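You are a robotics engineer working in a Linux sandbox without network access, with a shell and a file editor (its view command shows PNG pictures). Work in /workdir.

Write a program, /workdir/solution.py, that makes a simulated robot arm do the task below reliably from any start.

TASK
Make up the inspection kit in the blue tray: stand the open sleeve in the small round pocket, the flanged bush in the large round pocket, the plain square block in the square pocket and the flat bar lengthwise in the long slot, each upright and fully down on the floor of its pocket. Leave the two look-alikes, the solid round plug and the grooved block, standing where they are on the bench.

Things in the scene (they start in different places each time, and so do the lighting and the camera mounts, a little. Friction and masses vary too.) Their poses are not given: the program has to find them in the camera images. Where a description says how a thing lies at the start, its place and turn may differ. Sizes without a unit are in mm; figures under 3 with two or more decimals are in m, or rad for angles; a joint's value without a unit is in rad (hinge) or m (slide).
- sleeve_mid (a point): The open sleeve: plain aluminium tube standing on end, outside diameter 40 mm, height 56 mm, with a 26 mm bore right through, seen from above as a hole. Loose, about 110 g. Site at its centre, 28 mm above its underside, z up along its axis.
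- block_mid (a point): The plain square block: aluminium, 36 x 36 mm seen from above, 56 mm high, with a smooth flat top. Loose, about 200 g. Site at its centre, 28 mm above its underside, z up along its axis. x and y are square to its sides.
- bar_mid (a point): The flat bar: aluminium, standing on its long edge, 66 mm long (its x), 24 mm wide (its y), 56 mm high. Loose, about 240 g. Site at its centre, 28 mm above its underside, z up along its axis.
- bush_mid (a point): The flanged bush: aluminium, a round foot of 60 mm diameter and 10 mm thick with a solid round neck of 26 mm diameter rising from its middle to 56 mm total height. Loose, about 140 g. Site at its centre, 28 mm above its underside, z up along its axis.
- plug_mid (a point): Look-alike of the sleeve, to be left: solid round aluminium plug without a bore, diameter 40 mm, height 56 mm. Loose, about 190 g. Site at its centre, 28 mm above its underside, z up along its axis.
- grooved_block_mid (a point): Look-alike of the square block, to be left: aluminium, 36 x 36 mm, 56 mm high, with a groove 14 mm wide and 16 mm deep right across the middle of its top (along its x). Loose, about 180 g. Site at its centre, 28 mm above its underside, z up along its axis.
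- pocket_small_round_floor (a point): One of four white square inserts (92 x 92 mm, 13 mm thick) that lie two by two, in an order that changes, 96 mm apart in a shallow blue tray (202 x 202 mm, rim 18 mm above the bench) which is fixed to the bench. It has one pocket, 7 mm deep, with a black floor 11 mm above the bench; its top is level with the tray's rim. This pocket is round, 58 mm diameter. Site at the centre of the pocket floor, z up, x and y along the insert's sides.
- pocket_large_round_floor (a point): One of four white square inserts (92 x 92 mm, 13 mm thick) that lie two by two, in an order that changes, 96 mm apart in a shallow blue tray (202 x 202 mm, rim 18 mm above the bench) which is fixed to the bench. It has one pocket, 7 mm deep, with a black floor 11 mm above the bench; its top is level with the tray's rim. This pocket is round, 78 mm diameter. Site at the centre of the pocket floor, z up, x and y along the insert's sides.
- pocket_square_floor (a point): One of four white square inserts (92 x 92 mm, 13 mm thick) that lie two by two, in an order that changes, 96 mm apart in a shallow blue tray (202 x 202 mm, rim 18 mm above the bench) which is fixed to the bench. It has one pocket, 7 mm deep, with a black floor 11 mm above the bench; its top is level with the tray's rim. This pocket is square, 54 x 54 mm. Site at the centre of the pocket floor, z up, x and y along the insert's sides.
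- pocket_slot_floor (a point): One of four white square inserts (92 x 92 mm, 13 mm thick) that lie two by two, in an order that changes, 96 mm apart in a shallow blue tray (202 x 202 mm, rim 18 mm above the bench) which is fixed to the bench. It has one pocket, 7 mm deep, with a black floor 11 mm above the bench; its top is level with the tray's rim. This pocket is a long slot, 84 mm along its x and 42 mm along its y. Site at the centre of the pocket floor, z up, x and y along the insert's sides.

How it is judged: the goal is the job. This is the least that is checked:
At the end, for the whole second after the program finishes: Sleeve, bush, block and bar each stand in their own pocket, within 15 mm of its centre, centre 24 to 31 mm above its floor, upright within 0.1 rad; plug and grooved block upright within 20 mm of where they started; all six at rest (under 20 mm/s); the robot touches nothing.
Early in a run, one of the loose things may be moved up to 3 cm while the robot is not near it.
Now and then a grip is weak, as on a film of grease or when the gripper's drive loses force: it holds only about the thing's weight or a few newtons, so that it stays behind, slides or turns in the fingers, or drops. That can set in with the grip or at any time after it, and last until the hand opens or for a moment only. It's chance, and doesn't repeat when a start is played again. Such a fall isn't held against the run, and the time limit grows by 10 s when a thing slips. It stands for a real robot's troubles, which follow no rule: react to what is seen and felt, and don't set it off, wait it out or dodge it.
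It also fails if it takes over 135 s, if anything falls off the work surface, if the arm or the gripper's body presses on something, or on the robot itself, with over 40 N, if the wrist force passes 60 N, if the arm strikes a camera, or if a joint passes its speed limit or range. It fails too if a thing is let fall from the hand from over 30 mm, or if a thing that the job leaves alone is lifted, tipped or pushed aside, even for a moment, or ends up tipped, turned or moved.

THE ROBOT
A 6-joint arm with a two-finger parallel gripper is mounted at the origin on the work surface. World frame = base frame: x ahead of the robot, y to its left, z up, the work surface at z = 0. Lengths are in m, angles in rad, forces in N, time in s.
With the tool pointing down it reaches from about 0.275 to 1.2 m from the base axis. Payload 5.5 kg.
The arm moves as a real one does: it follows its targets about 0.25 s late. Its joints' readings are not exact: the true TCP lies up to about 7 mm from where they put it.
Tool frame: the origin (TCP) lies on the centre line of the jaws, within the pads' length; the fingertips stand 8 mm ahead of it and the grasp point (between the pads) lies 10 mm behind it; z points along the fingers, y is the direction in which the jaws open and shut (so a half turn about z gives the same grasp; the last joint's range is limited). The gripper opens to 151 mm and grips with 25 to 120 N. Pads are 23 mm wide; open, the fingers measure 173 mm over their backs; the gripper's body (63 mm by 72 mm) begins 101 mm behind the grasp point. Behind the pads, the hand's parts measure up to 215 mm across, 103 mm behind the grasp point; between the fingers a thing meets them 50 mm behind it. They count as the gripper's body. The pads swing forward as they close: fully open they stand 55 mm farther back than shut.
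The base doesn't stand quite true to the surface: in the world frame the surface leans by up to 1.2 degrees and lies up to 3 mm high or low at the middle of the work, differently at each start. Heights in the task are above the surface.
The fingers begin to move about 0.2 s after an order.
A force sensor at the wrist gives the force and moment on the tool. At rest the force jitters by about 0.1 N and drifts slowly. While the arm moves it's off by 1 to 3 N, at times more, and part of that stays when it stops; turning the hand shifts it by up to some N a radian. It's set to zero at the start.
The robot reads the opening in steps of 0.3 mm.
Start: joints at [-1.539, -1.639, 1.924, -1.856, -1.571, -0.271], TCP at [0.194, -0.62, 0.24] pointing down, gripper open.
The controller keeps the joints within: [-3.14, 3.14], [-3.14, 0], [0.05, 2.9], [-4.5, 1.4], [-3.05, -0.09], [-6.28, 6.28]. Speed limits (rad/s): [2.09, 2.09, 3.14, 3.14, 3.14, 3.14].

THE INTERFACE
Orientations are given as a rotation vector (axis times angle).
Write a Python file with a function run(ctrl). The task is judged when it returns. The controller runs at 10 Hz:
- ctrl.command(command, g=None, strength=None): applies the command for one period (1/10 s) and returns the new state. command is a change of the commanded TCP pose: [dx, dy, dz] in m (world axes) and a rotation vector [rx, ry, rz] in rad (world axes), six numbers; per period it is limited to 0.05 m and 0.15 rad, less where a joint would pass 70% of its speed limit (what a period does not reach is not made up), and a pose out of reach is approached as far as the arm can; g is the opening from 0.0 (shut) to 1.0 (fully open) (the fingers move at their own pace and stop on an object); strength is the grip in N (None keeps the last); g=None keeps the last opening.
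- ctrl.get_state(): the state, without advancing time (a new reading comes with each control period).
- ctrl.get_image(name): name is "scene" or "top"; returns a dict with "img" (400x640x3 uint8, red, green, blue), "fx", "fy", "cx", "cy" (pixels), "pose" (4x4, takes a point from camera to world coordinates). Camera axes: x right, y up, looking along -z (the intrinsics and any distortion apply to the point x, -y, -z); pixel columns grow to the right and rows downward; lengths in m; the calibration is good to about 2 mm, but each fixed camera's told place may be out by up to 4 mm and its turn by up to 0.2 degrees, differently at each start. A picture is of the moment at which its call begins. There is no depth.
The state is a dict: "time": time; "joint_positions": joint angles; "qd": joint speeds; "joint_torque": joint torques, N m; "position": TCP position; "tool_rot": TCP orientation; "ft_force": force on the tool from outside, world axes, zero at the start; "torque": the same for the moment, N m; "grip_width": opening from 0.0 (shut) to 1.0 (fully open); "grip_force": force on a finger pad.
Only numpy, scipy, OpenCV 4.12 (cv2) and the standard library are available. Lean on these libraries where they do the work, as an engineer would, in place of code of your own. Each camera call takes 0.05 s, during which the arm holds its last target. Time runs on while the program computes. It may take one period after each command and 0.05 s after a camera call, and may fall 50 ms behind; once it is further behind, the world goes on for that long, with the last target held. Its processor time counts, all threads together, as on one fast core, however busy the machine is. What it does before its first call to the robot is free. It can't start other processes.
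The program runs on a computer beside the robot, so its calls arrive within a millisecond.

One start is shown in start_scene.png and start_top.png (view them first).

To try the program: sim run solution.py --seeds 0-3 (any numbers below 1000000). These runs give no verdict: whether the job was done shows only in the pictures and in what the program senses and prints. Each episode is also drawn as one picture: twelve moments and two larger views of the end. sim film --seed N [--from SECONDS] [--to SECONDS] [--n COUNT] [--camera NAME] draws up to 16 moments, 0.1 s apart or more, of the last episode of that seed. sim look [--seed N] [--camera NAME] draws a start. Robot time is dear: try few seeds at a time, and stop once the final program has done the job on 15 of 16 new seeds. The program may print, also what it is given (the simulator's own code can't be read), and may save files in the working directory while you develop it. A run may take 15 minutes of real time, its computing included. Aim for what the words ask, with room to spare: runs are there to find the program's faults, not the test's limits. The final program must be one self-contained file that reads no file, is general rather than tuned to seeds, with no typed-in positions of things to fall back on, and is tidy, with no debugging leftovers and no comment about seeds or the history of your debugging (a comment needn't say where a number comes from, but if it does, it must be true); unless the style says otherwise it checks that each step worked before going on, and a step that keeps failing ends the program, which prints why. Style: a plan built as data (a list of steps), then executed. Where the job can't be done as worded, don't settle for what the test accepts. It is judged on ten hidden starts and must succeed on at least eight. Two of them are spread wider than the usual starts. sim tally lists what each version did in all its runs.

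View /workdir/start_scene.png

View /workdir/start_top.png

```bash
cd /workdir; ls -la; sim --help; sim run --help; sim look --help; sim film --help; nproc; python3 -V
```

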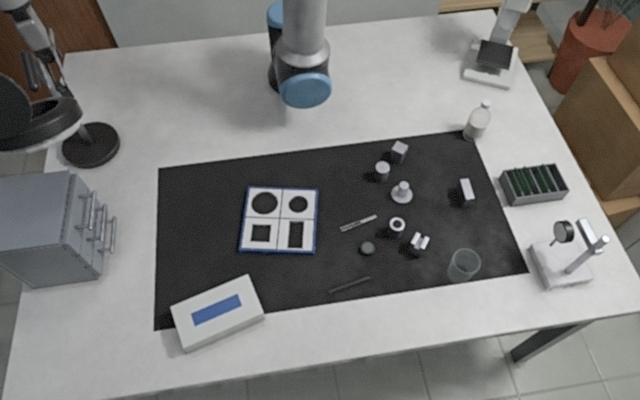

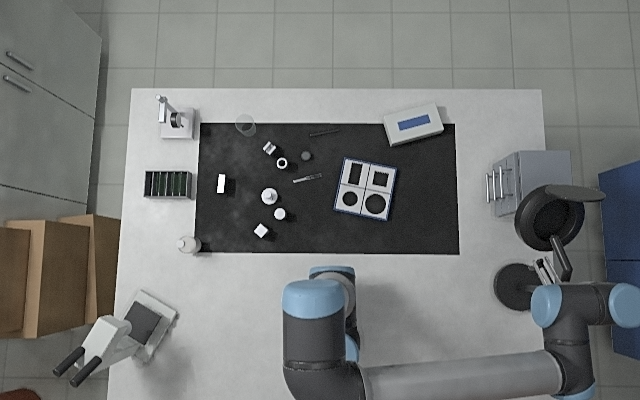

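```text
total 676
drwxr-xr-x  3 agent agent   4096 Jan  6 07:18 .
drwxr-xr-x 23 root  root    4096 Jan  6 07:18 ..
drwxr-xr-x  2 agent agent   4096 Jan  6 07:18 pics
-rw-r--r--  1 agent agent 339882 Jan  1  1970 start_scene.png
-rw-r--r--  1 agent agent 338153 Jan  1  1970 start_top.png
usage: sim [-h] {run,look,film,tally} ...

positional arguments:
  {run,look,film,tally}

options:
  -h, --help            show this help message and exit
usage: sim run [-h] [--seeds SEEDS] [--film] program

positional arguments:
  program

options:
  -h, --help     show this help message and exit
  --seeds SEEDS
  --film
usage: sim look [-h] [--seed SEED] [--camera CAMERA]

options:
  -h, --help       show this help message and exit
  --seed SEED
  --camera CAMERA
usage: sim film [-h] [--seed SEED] [--from START] [--to STOP] [--n N]
                [--camera CAMERA]

options:
  -h, --help       show this help message and exit
  --seed SEED
  --from START
  --to STOP
  --n N
  --camera CAMERA
4
Python 3.13.15
```

```bash
cd /workdir; mkdir -p data; cat > grab.py <<'E'
import numpy as np, pickle, time, os
def run(ctrl):
    s=ctrl.get_state()
    d={'s':s,'im':[]}
    for k in range(4):
        for n in ('top','scene'):
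            d['im'].append((n,ctrl.get_image(n)))
    i=len(os.listdir('data'))
    pickle.dump(d,open('data/g%d.pkl'%i,'wb'))
    print(i,s)
    for n,im in d['im'][:2]:
        print(n,{k:v for k,v in im.items() if k!='img'})
E
time sim run grab.py --seeds 0-1; ls pics data; time sim look --seed 2; sim tally
```

```text
seed 0: ran (1.7 s)
  peaks (forces smoothed over 0.04 s; joint_speed as a share of its limit): {'wrist_N': 0.04, 'joint_speed': 0.0}
  printed:
    1 {'time': 0.0, 'joint_positions': array([-1.53901352, -1.63870731,  1.92422597, -1.85629499, -1.57079994,
           -0.2710353 ]), 'qd': array([ 1.80424450e-04, -2.91690951e-04, -1.47858035e-03, -1.10791101e-04,
           -9.63644762e-04, -2.26192827e-05]), 'joint_torque': array([-3.44094885e-01, -3.97381460e+01, -4.72350643e+01, -4.56576983e+00,
           -4.28818143e-03,  9.93424937e-03]), 'position': array([ 0.19381223, -0.62043267,  0.23999751]), 'tool_rot': array([-2.53107898e+00,  1.86095643e+00,  2.38639254e-05]), 'ft_force': array([0., 0., 0.]), 'torque': array([-3.72108151e-05, -5.23568056e-04,  3.16711762e-04]), 'grip_force': 0.0, 'grip_width': 0.9990716180371354}
    top {'fx': 444.3384265031505, 'fy': 444.3384265031505, 'cx': 323.50724623463134, 'cy': 190.98383530178006, 'pose': array([[-0.0058946 ,  0.98732314, -0.1586136 ,  0.29130267],
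           [-0.99993043, -0.00744025, -0.00915271, -0.0019716 ],
           [-0.01021681,  0.15854862,  0.98729831,  1.64176952],
           [ 0.        ,  0.        ,  0.        ,  1.        ]])}
    scene {'fx': 463.7884182625725, 'fy': 463.7884182625725, 'cx': 320.9156037498947, 'cy': 198.0001667317725, 'pose': array([[ 0.20962349, -0.84721729,  0.4881402 ,  1.169929  ],
           [ 0.97768055,  0.17441545, -0.11713238, -0.12438375],
           [ 0.01409739,  0.50179888,  0.86486944,  1.17952212],
           [ 0.        ,  0.        ,  0.        ,  1.        ]])}
seed 1: ran (1.7 s)
  peaks (forces smoothed over 0.04 s; joint_speed as a share of its limit): {'wrist_N': 0.03, 'joint_speed': 0.0}
  printed:
    0 {'time': 0.0, 'joint_positions': array([-1.53899713, -1.63869233,  1.92420307, -1.85631137, -1.57079534,
           -0.27099177]), 'qd': array([-0.00011431,  0.00047576, -0.00146511,  0.00036138,  0.00076711,
            0.00113978]), 'joint_torque': array([ 7.41790418e-01, -4.07328821e+01, -4.70288878e+01, -4.52484943e+00,
            7.49436218e-02,  2.28375722e-02]), 'position': array([ 0.19382484, -0.62044938,  0.24000538]), 'tool_rot': array([ 2.53106236e+00, -1.86099713e+00,  5.39917739e-06]), 'ft_force': array([0., 0., 0.]), 'torque': array([0.00606845, 0.0040454 , 0.00228666]), 'grip_force': 0.0, 'grip_width': 0.9990716180371354}
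    top {'fx': 444.3384265031505, 'fy': 444.3384265031505, 'cx': 323.50724623463134, 'cy': 190.98383530178006, 'pose': array([[-2.00487063e-02,  9.88743235e-01, -1.48272941e-01,
             3.03267862e-01],
           [-9.99795746e-01, -2.02055928e-02,  4.48281958e-04,
             2.79467286e-02],
           [-2.55270692e-03,  1.48251643e-01,  9.88946376e-01,
             1.66585266e+00],
           [ 0.00000000e+00,  0.00000000e+00,  0.00000000e+00,
             1.00000000e+00]])}
    scene {'fx': 463.7884182625725, 'fy': 463.7884182625725, 'cx': 320.9156037498947, 'cy': 198.0001667317725, 'pose': array([[ 2.51489465e-01, -8.21564991e-01,  5.11648330e-01,
             1.19026223e+00],
           [ 9.67860006e-01,  2.13345269e-01, -1.33157067e-01,
            -1.31996594e-01],
           [ 2.39433733e-04,  5.28691556e-01,  8.48813985e-01,
             1.13160025e+00],
           [ 0.00000000e+00,  0.00000000e+00,  0.00000000e+00,
             1.00000000e+00]])}
2 run
data:
g0.pkl
g1.pkl

pics:
picture: /workdir/pics/look_1.png
version 1, grab.py: 2 runs, on seeds 0-1; peak wrist force 0 N, highest fall 0 mm, largest shift of a thing to be left alone 0 mm
The program as it stands hasn't run.

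real	0m3.242s
user	0m0.020s
sys	0m0.004s

real	0m1.329s
user	0m0.021s
sys	0m0.004s
```

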